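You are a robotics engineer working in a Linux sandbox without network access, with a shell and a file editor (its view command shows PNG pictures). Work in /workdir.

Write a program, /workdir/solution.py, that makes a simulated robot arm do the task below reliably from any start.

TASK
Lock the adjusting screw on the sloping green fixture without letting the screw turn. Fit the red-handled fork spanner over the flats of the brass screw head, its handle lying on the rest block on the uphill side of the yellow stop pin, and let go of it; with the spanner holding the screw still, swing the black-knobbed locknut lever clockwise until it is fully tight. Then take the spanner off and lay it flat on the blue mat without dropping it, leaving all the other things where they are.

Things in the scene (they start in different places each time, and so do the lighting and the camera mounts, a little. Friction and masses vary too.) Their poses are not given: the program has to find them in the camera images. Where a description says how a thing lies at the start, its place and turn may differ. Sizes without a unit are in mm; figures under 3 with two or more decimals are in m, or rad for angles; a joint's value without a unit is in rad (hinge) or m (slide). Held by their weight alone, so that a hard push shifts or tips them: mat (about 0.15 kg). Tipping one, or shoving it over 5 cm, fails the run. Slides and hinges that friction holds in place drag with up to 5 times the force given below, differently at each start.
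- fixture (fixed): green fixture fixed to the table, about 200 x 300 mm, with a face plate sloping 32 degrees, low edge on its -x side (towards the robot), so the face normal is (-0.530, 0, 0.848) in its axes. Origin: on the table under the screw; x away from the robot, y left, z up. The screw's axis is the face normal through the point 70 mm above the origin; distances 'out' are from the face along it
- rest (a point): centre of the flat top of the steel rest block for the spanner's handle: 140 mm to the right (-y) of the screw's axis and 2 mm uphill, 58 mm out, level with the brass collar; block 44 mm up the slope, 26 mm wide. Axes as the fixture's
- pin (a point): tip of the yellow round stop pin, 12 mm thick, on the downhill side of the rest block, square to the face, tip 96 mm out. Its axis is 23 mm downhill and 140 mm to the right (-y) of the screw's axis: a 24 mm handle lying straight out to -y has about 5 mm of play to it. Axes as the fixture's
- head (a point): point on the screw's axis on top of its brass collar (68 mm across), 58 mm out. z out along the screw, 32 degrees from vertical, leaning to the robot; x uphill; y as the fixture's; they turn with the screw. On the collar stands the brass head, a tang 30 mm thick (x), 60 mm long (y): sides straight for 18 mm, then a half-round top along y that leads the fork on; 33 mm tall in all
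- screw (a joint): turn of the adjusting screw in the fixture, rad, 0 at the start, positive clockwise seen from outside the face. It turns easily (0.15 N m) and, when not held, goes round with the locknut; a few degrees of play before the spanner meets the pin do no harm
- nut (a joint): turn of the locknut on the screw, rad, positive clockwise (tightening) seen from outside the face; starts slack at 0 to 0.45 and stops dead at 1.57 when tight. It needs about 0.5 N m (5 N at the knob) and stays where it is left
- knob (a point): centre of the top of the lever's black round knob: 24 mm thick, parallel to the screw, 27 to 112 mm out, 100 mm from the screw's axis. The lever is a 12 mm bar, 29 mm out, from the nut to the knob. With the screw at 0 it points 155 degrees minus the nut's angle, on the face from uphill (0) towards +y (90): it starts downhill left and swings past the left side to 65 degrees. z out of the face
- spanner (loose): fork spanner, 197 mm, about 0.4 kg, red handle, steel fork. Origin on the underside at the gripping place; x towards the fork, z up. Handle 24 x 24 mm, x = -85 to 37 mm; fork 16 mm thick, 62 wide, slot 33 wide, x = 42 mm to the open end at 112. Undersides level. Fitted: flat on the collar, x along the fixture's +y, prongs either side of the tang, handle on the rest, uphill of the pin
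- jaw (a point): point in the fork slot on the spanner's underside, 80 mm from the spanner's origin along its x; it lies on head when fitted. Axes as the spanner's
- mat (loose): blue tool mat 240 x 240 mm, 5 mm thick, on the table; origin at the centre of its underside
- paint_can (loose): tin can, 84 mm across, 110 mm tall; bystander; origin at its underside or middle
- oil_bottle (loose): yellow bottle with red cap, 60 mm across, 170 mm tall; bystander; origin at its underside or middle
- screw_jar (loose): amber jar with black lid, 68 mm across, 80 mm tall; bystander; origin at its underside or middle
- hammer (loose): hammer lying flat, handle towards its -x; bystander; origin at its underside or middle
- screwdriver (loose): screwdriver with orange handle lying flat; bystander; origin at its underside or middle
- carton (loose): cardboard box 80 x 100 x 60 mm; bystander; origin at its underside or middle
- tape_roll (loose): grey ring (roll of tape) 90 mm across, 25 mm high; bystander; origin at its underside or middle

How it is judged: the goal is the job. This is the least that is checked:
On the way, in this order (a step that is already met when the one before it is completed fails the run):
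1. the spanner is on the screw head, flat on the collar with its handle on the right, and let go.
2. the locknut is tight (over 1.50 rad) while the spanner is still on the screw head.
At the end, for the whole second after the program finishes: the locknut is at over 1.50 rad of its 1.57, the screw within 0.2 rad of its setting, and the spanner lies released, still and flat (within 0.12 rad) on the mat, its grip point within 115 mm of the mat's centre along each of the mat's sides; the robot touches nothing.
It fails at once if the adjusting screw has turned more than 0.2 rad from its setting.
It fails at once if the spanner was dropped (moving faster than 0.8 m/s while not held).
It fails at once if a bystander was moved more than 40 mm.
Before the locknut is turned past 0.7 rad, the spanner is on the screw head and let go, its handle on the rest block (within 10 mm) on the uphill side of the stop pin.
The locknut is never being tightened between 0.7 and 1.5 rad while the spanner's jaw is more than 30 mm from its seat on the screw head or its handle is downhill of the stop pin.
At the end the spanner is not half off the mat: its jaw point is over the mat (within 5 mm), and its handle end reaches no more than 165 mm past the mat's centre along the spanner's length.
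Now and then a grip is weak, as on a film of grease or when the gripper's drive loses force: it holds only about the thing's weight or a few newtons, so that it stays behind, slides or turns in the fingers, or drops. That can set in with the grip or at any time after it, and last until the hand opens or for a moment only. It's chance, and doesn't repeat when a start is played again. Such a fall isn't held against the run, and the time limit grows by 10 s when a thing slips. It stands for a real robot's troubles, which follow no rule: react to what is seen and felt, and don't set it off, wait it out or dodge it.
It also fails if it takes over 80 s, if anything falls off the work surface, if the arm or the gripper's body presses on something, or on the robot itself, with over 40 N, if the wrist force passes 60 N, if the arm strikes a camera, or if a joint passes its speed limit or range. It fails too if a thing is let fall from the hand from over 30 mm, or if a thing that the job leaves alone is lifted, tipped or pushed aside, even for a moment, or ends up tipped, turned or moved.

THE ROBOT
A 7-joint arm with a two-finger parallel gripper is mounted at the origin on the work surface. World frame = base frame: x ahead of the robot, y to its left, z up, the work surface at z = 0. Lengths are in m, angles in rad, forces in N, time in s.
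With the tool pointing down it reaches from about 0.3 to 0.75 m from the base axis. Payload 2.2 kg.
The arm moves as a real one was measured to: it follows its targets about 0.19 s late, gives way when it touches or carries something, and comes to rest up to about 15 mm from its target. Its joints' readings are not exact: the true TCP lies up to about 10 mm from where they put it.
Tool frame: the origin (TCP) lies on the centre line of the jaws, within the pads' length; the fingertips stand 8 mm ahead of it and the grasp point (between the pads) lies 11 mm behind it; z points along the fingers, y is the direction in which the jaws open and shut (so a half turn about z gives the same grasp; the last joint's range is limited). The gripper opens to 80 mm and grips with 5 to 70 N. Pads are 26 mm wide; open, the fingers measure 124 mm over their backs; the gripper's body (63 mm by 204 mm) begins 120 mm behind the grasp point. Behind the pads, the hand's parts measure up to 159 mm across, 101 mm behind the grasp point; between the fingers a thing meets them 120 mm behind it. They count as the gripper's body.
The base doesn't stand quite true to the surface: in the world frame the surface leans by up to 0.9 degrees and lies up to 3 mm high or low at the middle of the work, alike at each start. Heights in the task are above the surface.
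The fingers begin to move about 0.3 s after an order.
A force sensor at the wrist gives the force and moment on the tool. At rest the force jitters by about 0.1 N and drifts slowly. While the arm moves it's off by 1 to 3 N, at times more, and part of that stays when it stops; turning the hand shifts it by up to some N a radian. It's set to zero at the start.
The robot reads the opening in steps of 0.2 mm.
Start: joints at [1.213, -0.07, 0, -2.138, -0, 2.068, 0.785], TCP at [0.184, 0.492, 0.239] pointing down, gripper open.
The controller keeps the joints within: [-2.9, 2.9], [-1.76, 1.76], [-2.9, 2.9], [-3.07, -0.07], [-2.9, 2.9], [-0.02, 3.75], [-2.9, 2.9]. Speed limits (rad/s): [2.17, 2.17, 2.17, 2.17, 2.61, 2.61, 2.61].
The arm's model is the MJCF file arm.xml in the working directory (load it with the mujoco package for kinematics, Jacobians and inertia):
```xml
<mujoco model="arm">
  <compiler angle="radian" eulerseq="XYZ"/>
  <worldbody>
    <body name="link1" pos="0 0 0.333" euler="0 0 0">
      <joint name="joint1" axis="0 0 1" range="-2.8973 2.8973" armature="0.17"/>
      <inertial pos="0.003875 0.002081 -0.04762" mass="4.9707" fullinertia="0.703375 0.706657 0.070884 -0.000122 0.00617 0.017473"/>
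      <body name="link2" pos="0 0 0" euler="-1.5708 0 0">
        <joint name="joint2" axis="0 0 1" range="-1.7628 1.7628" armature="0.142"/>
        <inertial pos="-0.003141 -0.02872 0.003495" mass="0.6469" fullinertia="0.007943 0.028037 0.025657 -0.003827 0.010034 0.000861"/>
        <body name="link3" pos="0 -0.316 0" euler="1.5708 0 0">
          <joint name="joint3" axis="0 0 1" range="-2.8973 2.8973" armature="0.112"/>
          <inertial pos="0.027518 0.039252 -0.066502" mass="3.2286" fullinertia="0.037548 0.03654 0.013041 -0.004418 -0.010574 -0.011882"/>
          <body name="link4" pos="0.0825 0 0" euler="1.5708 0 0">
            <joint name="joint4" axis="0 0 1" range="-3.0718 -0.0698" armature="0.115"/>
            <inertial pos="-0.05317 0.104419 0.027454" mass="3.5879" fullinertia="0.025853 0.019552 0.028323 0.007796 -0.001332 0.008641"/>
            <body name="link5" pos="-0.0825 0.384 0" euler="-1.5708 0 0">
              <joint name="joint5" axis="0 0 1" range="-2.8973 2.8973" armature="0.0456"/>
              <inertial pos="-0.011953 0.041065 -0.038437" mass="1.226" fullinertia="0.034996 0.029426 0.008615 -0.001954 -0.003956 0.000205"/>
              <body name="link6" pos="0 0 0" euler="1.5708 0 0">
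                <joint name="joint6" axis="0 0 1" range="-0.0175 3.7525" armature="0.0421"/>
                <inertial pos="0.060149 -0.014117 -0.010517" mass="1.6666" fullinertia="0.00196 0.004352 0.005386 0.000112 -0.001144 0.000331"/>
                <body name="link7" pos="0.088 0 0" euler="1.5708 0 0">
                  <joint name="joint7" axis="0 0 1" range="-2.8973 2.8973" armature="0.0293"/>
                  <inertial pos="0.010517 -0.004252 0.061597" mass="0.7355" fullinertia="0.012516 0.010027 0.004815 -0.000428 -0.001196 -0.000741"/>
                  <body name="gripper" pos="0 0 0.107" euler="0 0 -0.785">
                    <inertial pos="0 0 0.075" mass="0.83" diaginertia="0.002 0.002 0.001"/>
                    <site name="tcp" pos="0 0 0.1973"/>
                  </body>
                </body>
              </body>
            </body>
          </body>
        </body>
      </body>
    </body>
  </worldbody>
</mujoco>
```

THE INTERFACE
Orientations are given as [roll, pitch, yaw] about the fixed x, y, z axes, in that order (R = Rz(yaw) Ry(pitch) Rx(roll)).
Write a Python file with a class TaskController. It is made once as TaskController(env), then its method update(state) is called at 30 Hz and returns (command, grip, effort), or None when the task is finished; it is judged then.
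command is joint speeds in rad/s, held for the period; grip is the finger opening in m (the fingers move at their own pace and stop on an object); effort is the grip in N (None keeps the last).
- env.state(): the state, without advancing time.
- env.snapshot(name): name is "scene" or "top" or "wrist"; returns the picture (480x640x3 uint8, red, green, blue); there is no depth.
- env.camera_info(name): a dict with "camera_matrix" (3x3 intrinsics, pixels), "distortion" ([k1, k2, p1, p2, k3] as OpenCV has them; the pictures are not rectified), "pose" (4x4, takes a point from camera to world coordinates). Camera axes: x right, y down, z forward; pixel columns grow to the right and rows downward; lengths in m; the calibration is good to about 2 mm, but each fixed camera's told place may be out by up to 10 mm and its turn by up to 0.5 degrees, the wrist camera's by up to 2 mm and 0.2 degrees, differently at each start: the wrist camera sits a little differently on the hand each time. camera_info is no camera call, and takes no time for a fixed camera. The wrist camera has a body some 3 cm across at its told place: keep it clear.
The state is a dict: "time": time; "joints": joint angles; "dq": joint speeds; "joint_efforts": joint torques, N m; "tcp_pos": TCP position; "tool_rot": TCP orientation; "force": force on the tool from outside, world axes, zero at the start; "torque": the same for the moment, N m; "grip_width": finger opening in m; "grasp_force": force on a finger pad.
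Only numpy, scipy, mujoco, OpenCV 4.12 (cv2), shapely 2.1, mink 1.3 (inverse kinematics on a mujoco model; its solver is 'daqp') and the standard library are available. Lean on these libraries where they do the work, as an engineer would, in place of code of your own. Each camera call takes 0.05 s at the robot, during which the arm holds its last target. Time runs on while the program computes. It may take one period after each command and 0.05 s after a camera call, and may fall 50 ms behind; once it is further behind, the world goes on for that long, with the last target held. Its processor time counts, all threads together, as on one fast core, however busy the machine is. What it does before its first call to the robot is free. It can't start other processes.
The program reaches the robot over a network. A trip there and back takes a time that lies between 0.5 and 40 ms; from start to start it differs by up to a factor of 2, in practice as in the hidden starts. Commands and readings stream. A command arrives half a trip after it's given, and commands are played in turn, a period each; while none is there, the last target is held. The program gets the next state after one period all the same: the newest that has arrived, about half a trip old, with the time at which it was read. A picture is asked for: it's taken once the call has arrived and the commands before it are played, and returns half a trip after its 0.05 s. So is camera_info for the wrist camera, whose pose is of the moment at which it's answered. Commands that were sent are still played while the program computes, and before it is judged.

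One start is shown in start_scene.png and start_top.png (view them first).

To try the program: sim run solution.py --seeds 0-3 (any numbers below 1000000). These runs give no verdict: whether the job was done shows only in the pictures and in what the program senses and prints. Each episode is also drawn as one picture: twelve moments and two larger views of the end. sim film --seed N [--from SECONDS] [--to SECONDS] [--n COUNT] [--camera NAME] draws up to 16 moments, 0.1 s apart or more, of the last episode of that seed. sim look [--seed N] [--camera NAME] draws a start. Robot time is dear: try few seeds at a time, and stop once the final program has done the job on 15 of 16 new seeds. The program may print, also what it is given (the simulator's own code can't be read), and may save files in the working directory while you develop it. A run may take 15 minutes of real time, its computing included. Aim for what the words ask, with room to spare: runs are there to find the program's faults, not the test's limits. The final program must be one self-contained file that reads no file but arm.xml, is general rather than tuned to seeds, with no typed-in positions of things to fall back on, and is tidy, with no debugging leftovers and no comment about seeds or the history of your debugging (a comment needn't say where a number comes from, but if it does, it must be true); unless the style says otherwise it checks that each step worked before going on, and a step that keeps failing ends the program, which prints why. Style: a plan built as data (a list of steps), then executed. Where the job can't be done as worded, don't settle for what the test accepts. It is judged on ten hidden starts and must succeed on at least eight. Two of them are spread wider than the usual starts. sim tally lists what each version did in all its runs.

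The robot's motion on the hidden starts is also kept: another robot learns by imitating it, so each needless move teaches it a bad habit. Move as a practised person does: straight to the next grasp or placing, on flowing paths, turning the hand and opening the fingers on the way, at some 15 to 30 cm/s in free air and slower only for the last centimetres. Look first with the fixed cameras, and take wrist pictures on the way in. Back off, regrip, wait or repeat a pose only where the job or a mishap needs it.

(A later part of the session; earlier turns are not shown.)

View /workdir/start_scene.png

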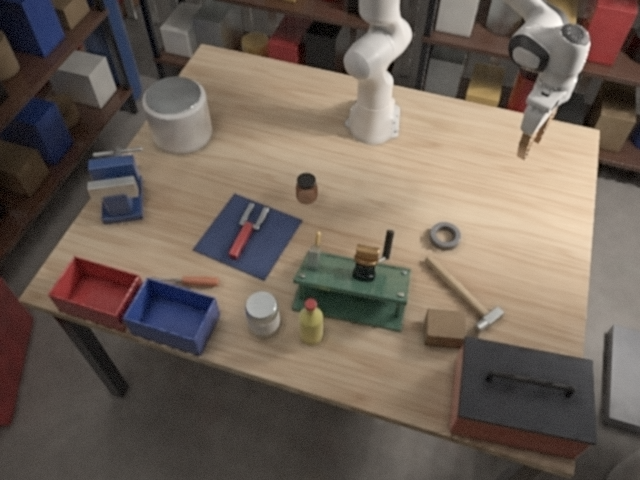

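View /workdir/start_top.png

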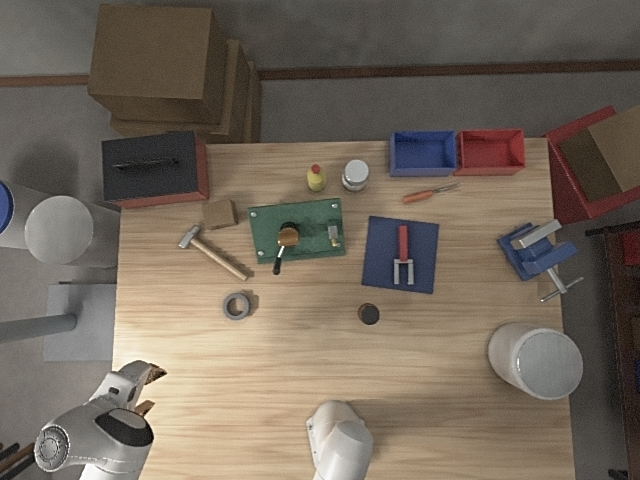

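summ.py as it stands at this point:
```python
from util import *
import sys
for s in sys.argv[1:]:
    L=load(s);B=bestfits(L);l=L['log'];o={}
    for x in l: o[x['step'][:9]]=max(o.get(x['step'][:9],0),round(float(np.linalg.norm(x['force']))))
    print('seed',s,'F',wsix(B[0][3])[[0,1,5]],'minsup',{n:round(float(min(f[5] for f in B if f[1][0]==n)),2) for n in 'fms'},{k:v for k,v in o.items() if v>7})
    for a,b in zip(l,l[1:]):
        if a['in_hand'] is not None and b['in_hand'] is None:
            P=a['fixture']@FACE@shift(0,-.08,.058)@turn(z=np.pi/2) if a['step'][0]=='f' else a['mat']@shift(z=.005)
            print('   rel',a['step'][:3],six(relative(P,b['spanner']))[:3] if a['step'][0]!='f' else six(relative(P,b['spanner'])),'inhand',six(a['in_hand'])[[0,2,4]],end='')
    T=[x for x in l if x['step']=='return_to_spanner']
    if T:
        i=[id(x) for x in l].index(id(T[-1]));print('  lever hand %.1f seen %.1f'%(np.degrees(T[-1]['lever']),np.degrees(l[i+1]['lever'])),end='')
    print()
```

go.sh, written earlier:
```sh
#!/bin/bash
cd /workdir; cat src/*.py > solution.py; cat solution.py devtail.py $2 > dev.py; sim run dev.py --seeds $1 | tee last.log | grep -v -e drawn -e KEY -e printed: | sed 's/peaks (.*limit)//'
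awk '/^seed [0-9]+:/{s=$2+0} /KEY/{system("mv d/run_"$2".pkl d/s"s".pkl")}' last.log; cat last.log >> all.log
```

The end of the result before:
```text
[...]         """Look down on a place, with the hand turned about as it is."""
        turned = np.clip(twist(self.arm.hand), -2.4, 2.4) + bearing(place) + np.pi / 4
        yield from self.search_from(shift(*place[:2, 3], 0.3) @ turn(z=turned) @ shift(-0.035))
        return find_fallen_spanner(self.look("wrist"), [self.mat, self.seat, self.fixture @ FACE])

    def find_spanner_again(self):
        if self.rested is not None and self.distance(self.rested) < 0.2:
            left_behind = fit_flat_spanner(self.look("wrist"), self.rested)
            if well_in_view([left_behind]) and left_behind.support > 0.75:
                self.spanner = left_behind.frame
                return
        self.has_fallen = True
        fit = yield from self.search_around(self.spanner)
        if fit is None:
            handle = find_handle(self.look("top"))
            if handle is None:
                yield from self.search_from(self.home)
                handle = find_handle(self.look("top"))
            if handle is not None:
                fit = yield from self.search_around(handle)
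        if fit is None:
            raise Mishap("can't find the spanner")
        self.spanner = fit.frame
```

```bash
cd /workdir && ./go.sh 144,101,159,148 2>&1 | tail -30; python summ.py 144 101 159 148; grep drawn last.log
```

```text
seed 144: ran (27.95 s, 0.08 s of it while the program computed)
  : {'wrist_N': 18.73, 'joint_speed': 0.72}
    The locknut is tight and the spanner lies on the mat.
seed 101: ran (29.36 s, 0.23 s of it while the program computed)
  : {'wrist_N': 14.41, 'joint_speed': 0.65}
    The locknut is tight and the spanner lies on the mat.
seed 159: ran (27.93 s, 0.07 s of it while the program computed)
  : {'wrist_N': 16.75, 'joint_speed': 0.69}
    The locknut is tight and the spanner lies on the mat.
seed 148: ran (27.55 s, 0.07 s of it while the program computed)
  : {'wrist_N': 14.12, 'joint_speed': 0.67}
    The locknut is tight and the spanner lies on the mat.
4 run
seed 144 F [ 539.9   80.1 -157.9] minsup {'f': 0.64, 'm': 0.88, 's': 0.68} {'lift_span': 11, 'fit_spann': 23, 'tighten_n': 15}
   rel fit [-1.   0.9  0.6  1.4  2.6  4.2] inhand [ -5.2 -12.4  15. ]   rel lay [ -1.7 -14.8  -0.8] inhand [ -7.8 -13.2  -0.6]  lever hand 57.2 seen 58.0
seed 101 F [618.4 184.2  38.5] minsup {'f': 0.75, 'm': 0.99, 's': 0.68} {'lift_span': 10, 'fit_spann': 19, 'tighten_n': 15}
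   rel fit [ 3.4  0.  -3.1 -1.6 -4.9  5.6] inhand [ -5.2 -13.5  -1.3]   rel lay [-13.8  -3.4  -2.6] inhand [ -6.7 -15.  -26.1]  lever hand 56.6 seen 59.7
seed 159 F [596.3  32.  -94.7] minsup {'f': 0.68, 'm': 0.95, 's': 0.78} {'tighten_n': 18}
   rel fit [-1.5  2.  -1.5  1.4 -1.1 -2.9] inhand [ -4.9 -15.  -20.7]   rel lay [ -0.7 -14.3  -1.4] inhand [ -5.6 -15.8 -12.9]  lever hand 54.6 seen 59.9
seed 148 F [588.9 170.2  70.4] minsup {'f': 0.69, 'm': 0.92, 's': 0.72} {'tighten_n': 15, 'lay_on_ma': 8}
   rel fit [-0.   0.1 -0.2 -0.7 -0.4  0.1] inhand [ -4.7 -14.5  -0.5]   rel lay [-13.7  -4.6  -0.1] inhand [ -5.3 -13.  -25. ]  lever hand 54.3 seen 59.1
seed 101 drawn, picture: /workdir/pics/film_28_101.png
seed 144 drawn, picture: /workdir/pics/film_28_144.png
seed 148 drawn, picture: /workdir/pics/film_28_148.png
seed 159 drawn, picture: /workdir/pics/film_28_159.png
```

View /workdir/pics/film_28_144.png

```bash
cd /workdir && cat tr.py util.py devtail.py t6.py; python - <<'E'
from util import *
L=load('144');l=L['log']
for a,b in zip(l,l[1:]):
    if a['step']!=b['step']: print(b['step'],round(b['time'],2) if 'time' in b else b.keys())
E
```

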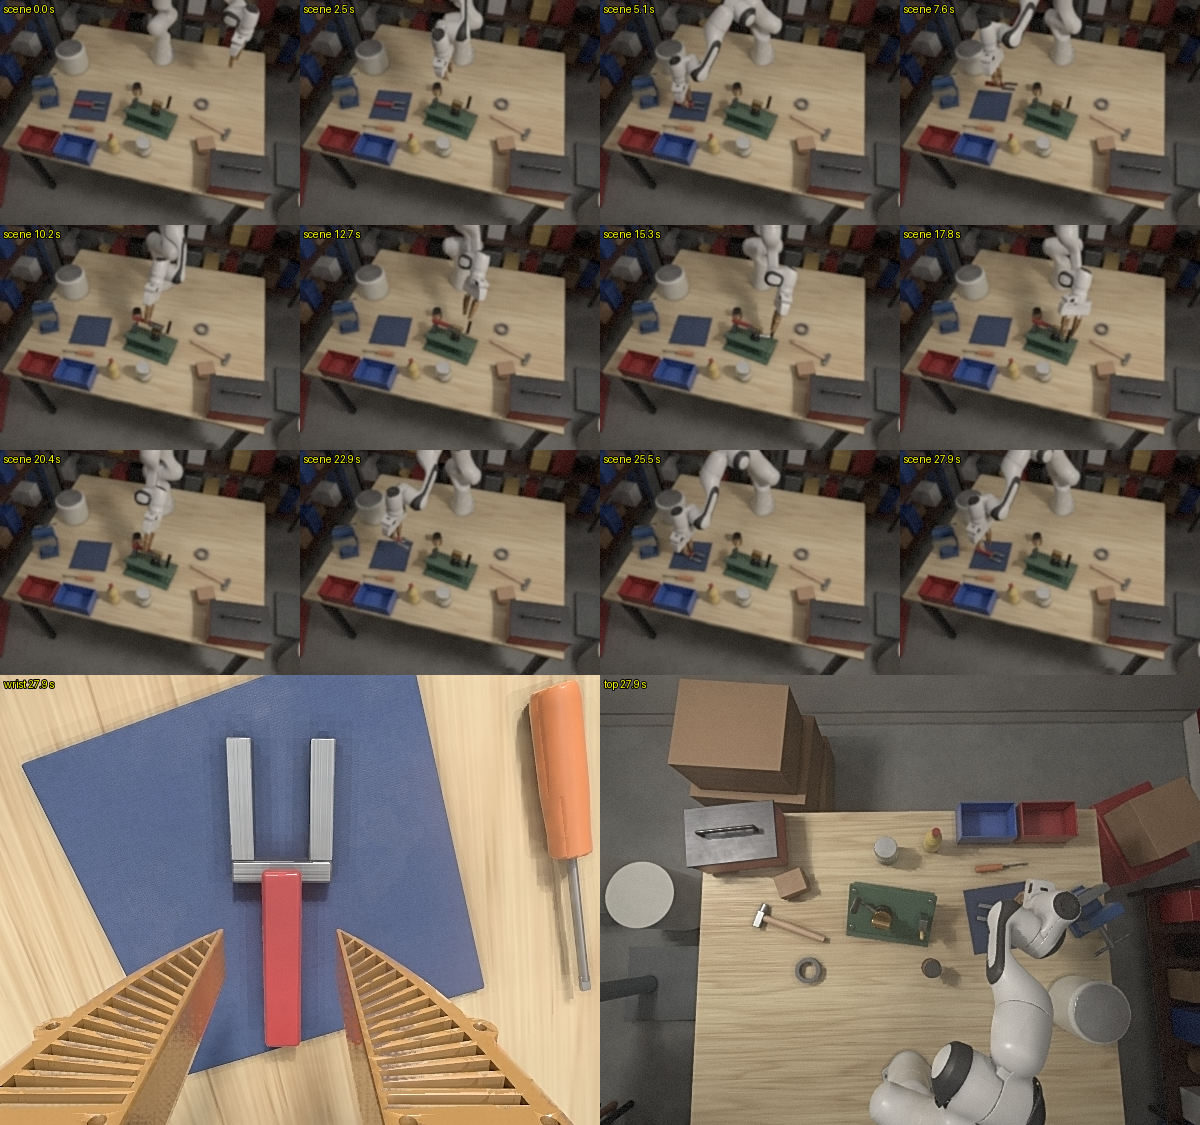

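```text
from util import *
import sys
L=load(sys.argv[1]);t0,t1,k=map(float,sys.argv[2:5]);a=Arm(L['log'][0]['st'])
for l in [l for l in L['log'] if t0<l['st']['time']<t1][::int(k)]:
    st=l['st'];H=toolof(st)@OVER;R=a.kinematics.hand(l['ref'])
    print('%.2f'%st['time'],l['step'][:9],H[:3,3]*1e3,'e',six(relative(R,H)).round().astype(int),'F',H[:3,:3].T@l['force'],'%.1f %.0f'%(st['grip_width']*1e3,st['grasp_force']),'%.1f'%np.degrees(l['lever'] or 0))
import glob,pickle,time
from scipy.spatial.transform import Rotation
exec(''.join(open(f).read() for f in sorted(glob.glob('src/*.py'))))
np.set_printoptions(precision=1,suppress=True,linewidth=170)
def six(T): return np.r_[T[:3,3],Rotation.from_matrix(T[:3,:3]).as_rotvec()]*1e3
def wsix(T): return np.r_[T[:3,3],T[:2,2],heading(T)]*1e3
def draw(v,parts,im=None):
    im=v.image[...,::-1].copy() if im is None else im
    for c,P in parts:
        if c: cv2.polylines(im,[np.int32(v._outline(P)[1]*16)],True,(255,0,255),1,cv2.LINE_AA,4)
    return im
def sheet(ims,n=3,f='pics/a.png'):
    ims=ims+[ims[0]*0]*(-len(ims)%n);cv2.imwrite(f,np.vstack([np.hstack(ims[i:i+n]) for i in range(0,len(ims),n)]))
def mkview(im,c,ob=()): return View(cv2.undistort(im,c['camera_matrix'],c['distortion']),c['camera_matrix'],c['pose'],ob)
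def toolof(st):
    T=shift(*st['tcp_pos']);T[:3,:3]=Rotation.from_euler('xyz',st['tool_rot']).as_matrix();return T
def load(seed):
    L=dict(log=[],fits=[],views=[]);f=open(f'd/s{seed}.pkl','rb')
    try:
        while 1:
            for k,v in pickle.load(f).items(): L[k]+=v
    except EOFError: return L
def viewof(d):
    v=View(d['image'],d['matrix'],d['pose'],d['obstacles']);v.image=d['image'];return v
def bestfits(L):
    B={}
    for f in L['fits']:
        if f[1]!='<lambda>' and (f[:2] not in B or f[5]>B[f[:2]][5]): B[f[:2]]=f
    return list(B.values())


import pickle as _p, traceback as _tb
_L=dict(log=[],fits=[],views=[])
_fit=View.fit
def _f(s,model,frame,spread,reaches,angles=(),obstacles=()):
    r=_fit(s,model,frame,spread,reaches,angles,obstacles);_L['fits'].append((len(_L['views'])-1,model.__name__,frame,r.frame,list(r.angles),r.support));return r
View.fit=_f
_look=Job.look
def _l(s,name):
    t=s.time;snap=s.env.snapshot
    v=_look(s,name);_L['views'].append(dict(name=name,t0=t,t=s.time,image=v.image,matrix=v.matrix,pose=v.pose,obstacles=v.obstacles,readings=list(s.arm.readings),mount=s.mount,held=s.in_hand is not None));return v
Job.look=_l
_T=TaskController
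class TaskController(_T):
    def update(s,st):
        try: r=_T.update(s,st)
        except Exception: print(_tb.format_exc()); r=None
        j=s.job;a=j.arm
        g=s.commands.gi_yieldfrom
        _L['log'].append(dict(st=st,step=getattr(g,'__name__',''),ref=a.reference,target=a.target,sag=a.sag.copy(),force=j.force,cmd=r,lever=j.lever,fixture=j.fixture,in_hand=j.in_hand,spanner=j.spanner,mat=j.mat))
        n=len(_L['log'])
        if n==3: s.key=int(_L['views'][0]['image'].sum())%1000000; print('KEY',s.key); s.f=open(f'd/run_{s.key}.pkl','wb'); s.n=dict(log=0,fits=0,views=0)
        if n>=3:
            _p.dump({k:v[s.n[k]:] for k,v in _L.items()},s.f);s.f.flush();s.n={k:len(v) for k,v in _L.items()}
        return r
exec(open('t3.py').read().split('for f in sorted')[0])
ref={}
for sat,tint in ((1,(1,1,1)),(.75,(1,1,1)),(1.3,(1,1,1)),(1,(1.03,1,.97)),(1,(.97,1,1.03)),(1,(1,.97,1)),(1,(1,1.03,1))):
    bad=[];S=[];t=time.time()
    for f in sorted(glob.glob('d/look/*')):
        im=cv2.imread(f)[...,::-1].astype(np.float32);g=im.mean(2,keepdims=True);v=mkview(np.uint8(((g+sat*(im-g))*tint+.5).clip(0,255)),c)
        r=[g(v) for g in (find_fixture,find_mat,find_spanner)]
        if None in r: bad.append((f[-7:-4],''.join(n for n,x in zip('fms',r) if x is None)));continue
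        x=np.r_[[a.frame[:2,3]*100 for a in r][0],r[1].frame[:2,3]*100,r[2].frame[:2,3]*100,r[0].frame[1,0]*20,r[2].frame[:2,0]*10,r[0].angles[0]*8]
        if abs(x-ref.setdefault(f,x)).max()>1: bad.append((f[-7:-4],'moved',int(abs(x-ref[f]).argmax())))
        S.append([a.support*100 for a in r])
    print(sat,tint,'min support',np.min(S,0),bad,'%.3f s'%((time.time()-t)/60))
reach_for_spanner dict_keys(['st', 'step', 'ref', 'target', 'sag', 'force', 'cmd', 'lever', 'fixture', 'in_hand', 'spanner', 'mat'])
grasp_spanner dict_keys(['st', 'step', 'ref', 'target', 'sag', 'force', 'cmd', 'lever', 'fixture', 'in_hand', 'spanner', 'mat'])
lift_spanner dict_keys(['st', 'step', 'ref', 'target', 'sag', 'force', 'cmd', 'lever', 'fixture', 'in_hand', 'spanner', 'mat'])
carry_to_screw dict_keys(['st', 'step', 'ref', 'target', 'sag', 'force', 'cmd', 'lever', 'fixture', 'in_hand', 'spanner', 'mat'])
fit_spanner dict_keys(['st', 'step', 'ref', 'target', 'sag', 'force', 'cmd', 'lever', 'fixture', 'in_hand', 'spanner', 'mat'])
reach_for_knob dict_keys(['st', 'step', 'ref', 'target', 'sag', 'force', 'cmd', 'lever', 'fixture', 'in_hand', 'spanner', 'mat'])
tighten_nut dict_keys(['st', 'step', 'ref', 'target', 'sag', 'force', 'cmd', 'lever', 'fixture', 'in_hand', 'spanner', 'mat'])
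return_to_spanner dict_keys(['st', 'step', 'ref', 'target', 'sag', 'force', 'cmd', 'lever', 'fixture', 'in_hand', 'spanner', 'mat'])
grasp_spanner dict_keys(['st', 'step', 'ref', 'target', 'sag', 'force', 'cmd', 'lever', 'fixture', 'in_hand', 'spanner', 'mat'])
lift_spanner dict_keys(['st', 'step', 'ref', 'target', 'sag', 'force', 'cmd', 'lever', 'fixture', 'in_hand', 'spanner', 'mat'])
lay_on_mat dict_keys(['st', 'step', 'ref', 'target', 'sag', 'force', 'cmd', 'lever', 'fixture', 'in_hand', 'spanner', 'mat'])
withdraw dict_keys(['st', 'step', 'ref', 'target', 'sag', 'force', 'cmd', 'lever', 'fixture', 'in_hand', 'spanner', 'mat'])
 dict_keys(['st', 'step', 'ref', 'target', 'sag', 'force', 'cmd', 'lever', 'fixture', 'in_hand', 'spanner', 'mat'])
```

```bash
cd /workdir && python tr.py 144 9.6 12.3 2; python - <<'E'
from util import *
ims=[]
for s in ('144','101','159','148','9','10'):
    L=load(s);l=L['log']
    def at(t): return min(l,key=lambda x:abs(x['st']['time']-t))
    V=[(d,at(d['t']+.04)) for d in L['views']]
    d,x=[(d,x) for d,x in V if x['step']=='lift_spanner'][-1]
    d0,x0=[(d,x) for d,x in V if x['step']=='fit_spanner'][0]
    for dd,xx in ((d0,x0),(d,x)):
        v=viewof(dd);hid=spanner_model(v.pose@np.linalg.inv(dd['mount'])@xx['in_hand'])
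        f=v.fit(fixture_model,xx['fixture'],SEEN_BEFORE+(.1,.3),WIDE_REACHES,[xx['lever'],0 if dd is d0 else -.1],hid)
        print(s,'lever %.1f screw %.3f sup %.2f'%(np.degrees(f.angles[0]),f.angles[1],f.support))
    ims.append(draw(v,fixture_model(f.frame,*f.angles)))
sheet(ims)
E
```

View /workdir/pics/a.png

```text
9.62 fit_spann [488.5  17.1 165.7] e [ 1  3 -1  7 -3 11] F [-0.8  2.7 -4.1] 21.6 60 150.9
9.68 fit_spann [488.8  15.5 164.6] e [-1  3  0  6  0  8] F [-0.6  2.8 -3.8] 21.6 60 150.9
9.75 fit_spann [489.2  15.3 164.7] e [-2  2  3  4  1  8] F [-0.3  2.4 -3.7] 21.6 60 150.9
9.82 fit_spann [489.9  16.4 165.2] e [-1  2  7  3  0 10] F [-0.5  2.7 -2.8] 21.6 60 150.9
9.88 fit_spann [491.2  18.3 165.5] e [ 2  0 12  1 -2 11] F [-0.1  2.3 -3.2] 21.6 60 150.9
9.95 fit_spann [493.1  20.  164.8] e [ 4 -1 15 -1 -4 10] F [ 0.3  2.3 -2.7] 21.6 60 150.9
10.02 fit_spann [495.3  20.7 162.9] e [ 5 -1 17 -2 -4  9] F [ 0.5  2.4 -2.8] 21.6 60 150.9
10.08 fit_spann [497.6  20.1 159.7] e [ 5 -1 17 -2 -2  9] F [ 0.6  2.3 -2.9] 21.6 60 150.9
10.15 fit_spann [499.8  18.6 155.4] e [ 3 -1 16 -1  0  8] F [ 0.8  1.7 -3.4] 21.6 60 150.9
10.22 fit_spann [501.9  16.5 150.8] e [ 2  0 13  0  2  7] F [ 0.5  1.7 -3.3] 21.6 60 150.9
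10.28 fit_spann [503.9  14.7 146.3] e [ 0  0 10  2  2  5] F [ 0.5  2.1 -3.4] 21.6 60 150.9
10.35 fit_spann [505.8  13.4 142.5] e [-1  1  8  2  2  4] F [-0.1  1.9 -4. ] 21.6 60 150.9
10.42 fit_spann [507.5  12.6 139.6] e [-1  1  6  2  0  3] F [-0.   2.2 -3.7] 21.6 60 150.9
10.48 fit_spann [508.9  12.3 137.3] e [-1  1  5  2 -1  2] F [ 0.   2.2 -3.7] 21.6 60 150.9
10.55 fit_spann [509.9  12.3 135.7] e [ 0  1  4  2 -2  2] F [ 0.1  2.6 -3.6] 21.6 60 150.9
10.62 fit_spann [510.8  12.4 134.4] e [ 0  1  4  1 -3  2] F [-0.1  2.  -3.6] 21.6 60 150.9
10.68 fit_spann [511.4  12.4 133.5] e [ 0  0  4  1 -2  2] F [ 0.5  2.  -3.1] 21.6 60 150.9
10.75 fit_spann [512.   12.3 132.6] e [0 0 0 0 0 0] F [ 0.3  5.  13.8] 21.6 60 150.9
10.82 fit_spann [512.6  12.4 132.9] e [ 0 -1  0 -4  2  1] F [-1.2  5.4 17.9] 21.6 60 150.9
10.88 fit_spann [513.2  12.5 133.4] e [ 0 -1  0 -7  4  2] F [ 0.3  4.8 10.5] 21.6 60 150.9
10.95 fit_spann [513.3  12.6 133.6] e [ 0 -2  0 -7  4  3] F [0.1 3.  2.5] 21.6 60 150.9
11.02 fit_spann [513.3  12.6 133.6] e [ 1 -2  0 -7  4  3] F [-0.6  2.7  1.5] 21.6 60 150.9
11.08 fit_spann [513.3  12.6 133.7] e [ 1 -2  0 -8  4  3] F [0.1 2.8 0.8] 22.3 22 150.9
11.15 reach_for [513.5  12.4 134. ] e [ 0 -2  0 -8  4  2] F [ 0.2  1.1 -0.7] 26.5 1 150.9
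11.22 reach_for [513.7  12.  134.5] e [ 0 -3  0 -9  2 -1] F [0.4 0.3 0.3] 32.6 0 150.9
11.28 reach_for [513.9  11.7 135.1] e [  0  -3  -2 -10   0  -3] F [ 0.1 -0.7  0.2] 39.0 0 150.9
11.35 reach_for [513.9  11.7 135.3] e [  1  -4  -6 -11  -3  -5] F [ 0.4 -0.8  0.4] 45.6 0 150.9
11.42 reach_for [512.5  11.5 134.1] e [  1  -2 -14  -5  -6  -6] F [ 0.6 -0.9  0.5] 52.2 0 150.9
11.48 reach_for [509.2   9.6 132.5] e [ -2   1 -23   3  -5  -4] F [ 0.7 -1.2  0.2] 55.1 0 150.9
11.55 reach_for [503.8   5.4 131.8] e [ -8   6 -31   9   4  -8] F [-0.2 -0.1 -0.1] 55.8 0 150.9
11.62 reach_for [497.5   1.8 133.4] e [-17  10 -35  11  15 -29] F [-0.7  0.3 -0.6] 55.9 0 150.9
11.68 reach_for [492.1   1.6 138.2] e [-24  11 -36   8  24 -67] F [-1.2  0.3 -1. ] 55.9 0 150.9
11.75 reach_for [488.7   6.1 146.4] e [ -28    9  -34   -1   25 -114] F [-1.1 -0.2 -0.3] 55.9 0 150.9
11.82 reach_for [486.8  15.2 156.9] e [ -28    5  -28  -14   19 -162] F [-0.7  0.  -0. ] 55.9 0 150.9
11.88 tighten_n [485.5  27.3 168. ] e [ -27   -2  -22  -26   10 -200] F [ 0.2 -1.1  1.4] 55.9 0 150.9
12.03 tighten_n [479.   50.7 184.2] e [ -15   -9   -6  -30   -2 -172] F [ 1.4 -1.   0.4] 55.9 0 150.9
12.09 tighten_n [475.3  56.5 187. ] e [ -20   -9   -4  -33   -4 -211] F [-0.1 -0.6  1.5] 55.9 0 150.9
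12.16 tighten_n [471.   60.4 186.9] e [ -27   -7   -3  -29   -1 -229] F [-1.1 -2.   0.9] 55.9 0 150.9
12.22 tighten_n [466.4  65.2 185.5] e [ -32   -3   -3  -18   -1 -237] F [-0.6 -1.6  0.2] 55.9 0 150.9
12.29 tighten_n [462.   72.4 184.2] e [ -35   -1   -2  -12   -4 -246] F [-0.6 -0.3  0.1] 55.9 0 150.9
Traceback (most recent call last):
  File "<stdin>", line 7, in <module>
IndexError: list index out of range
```

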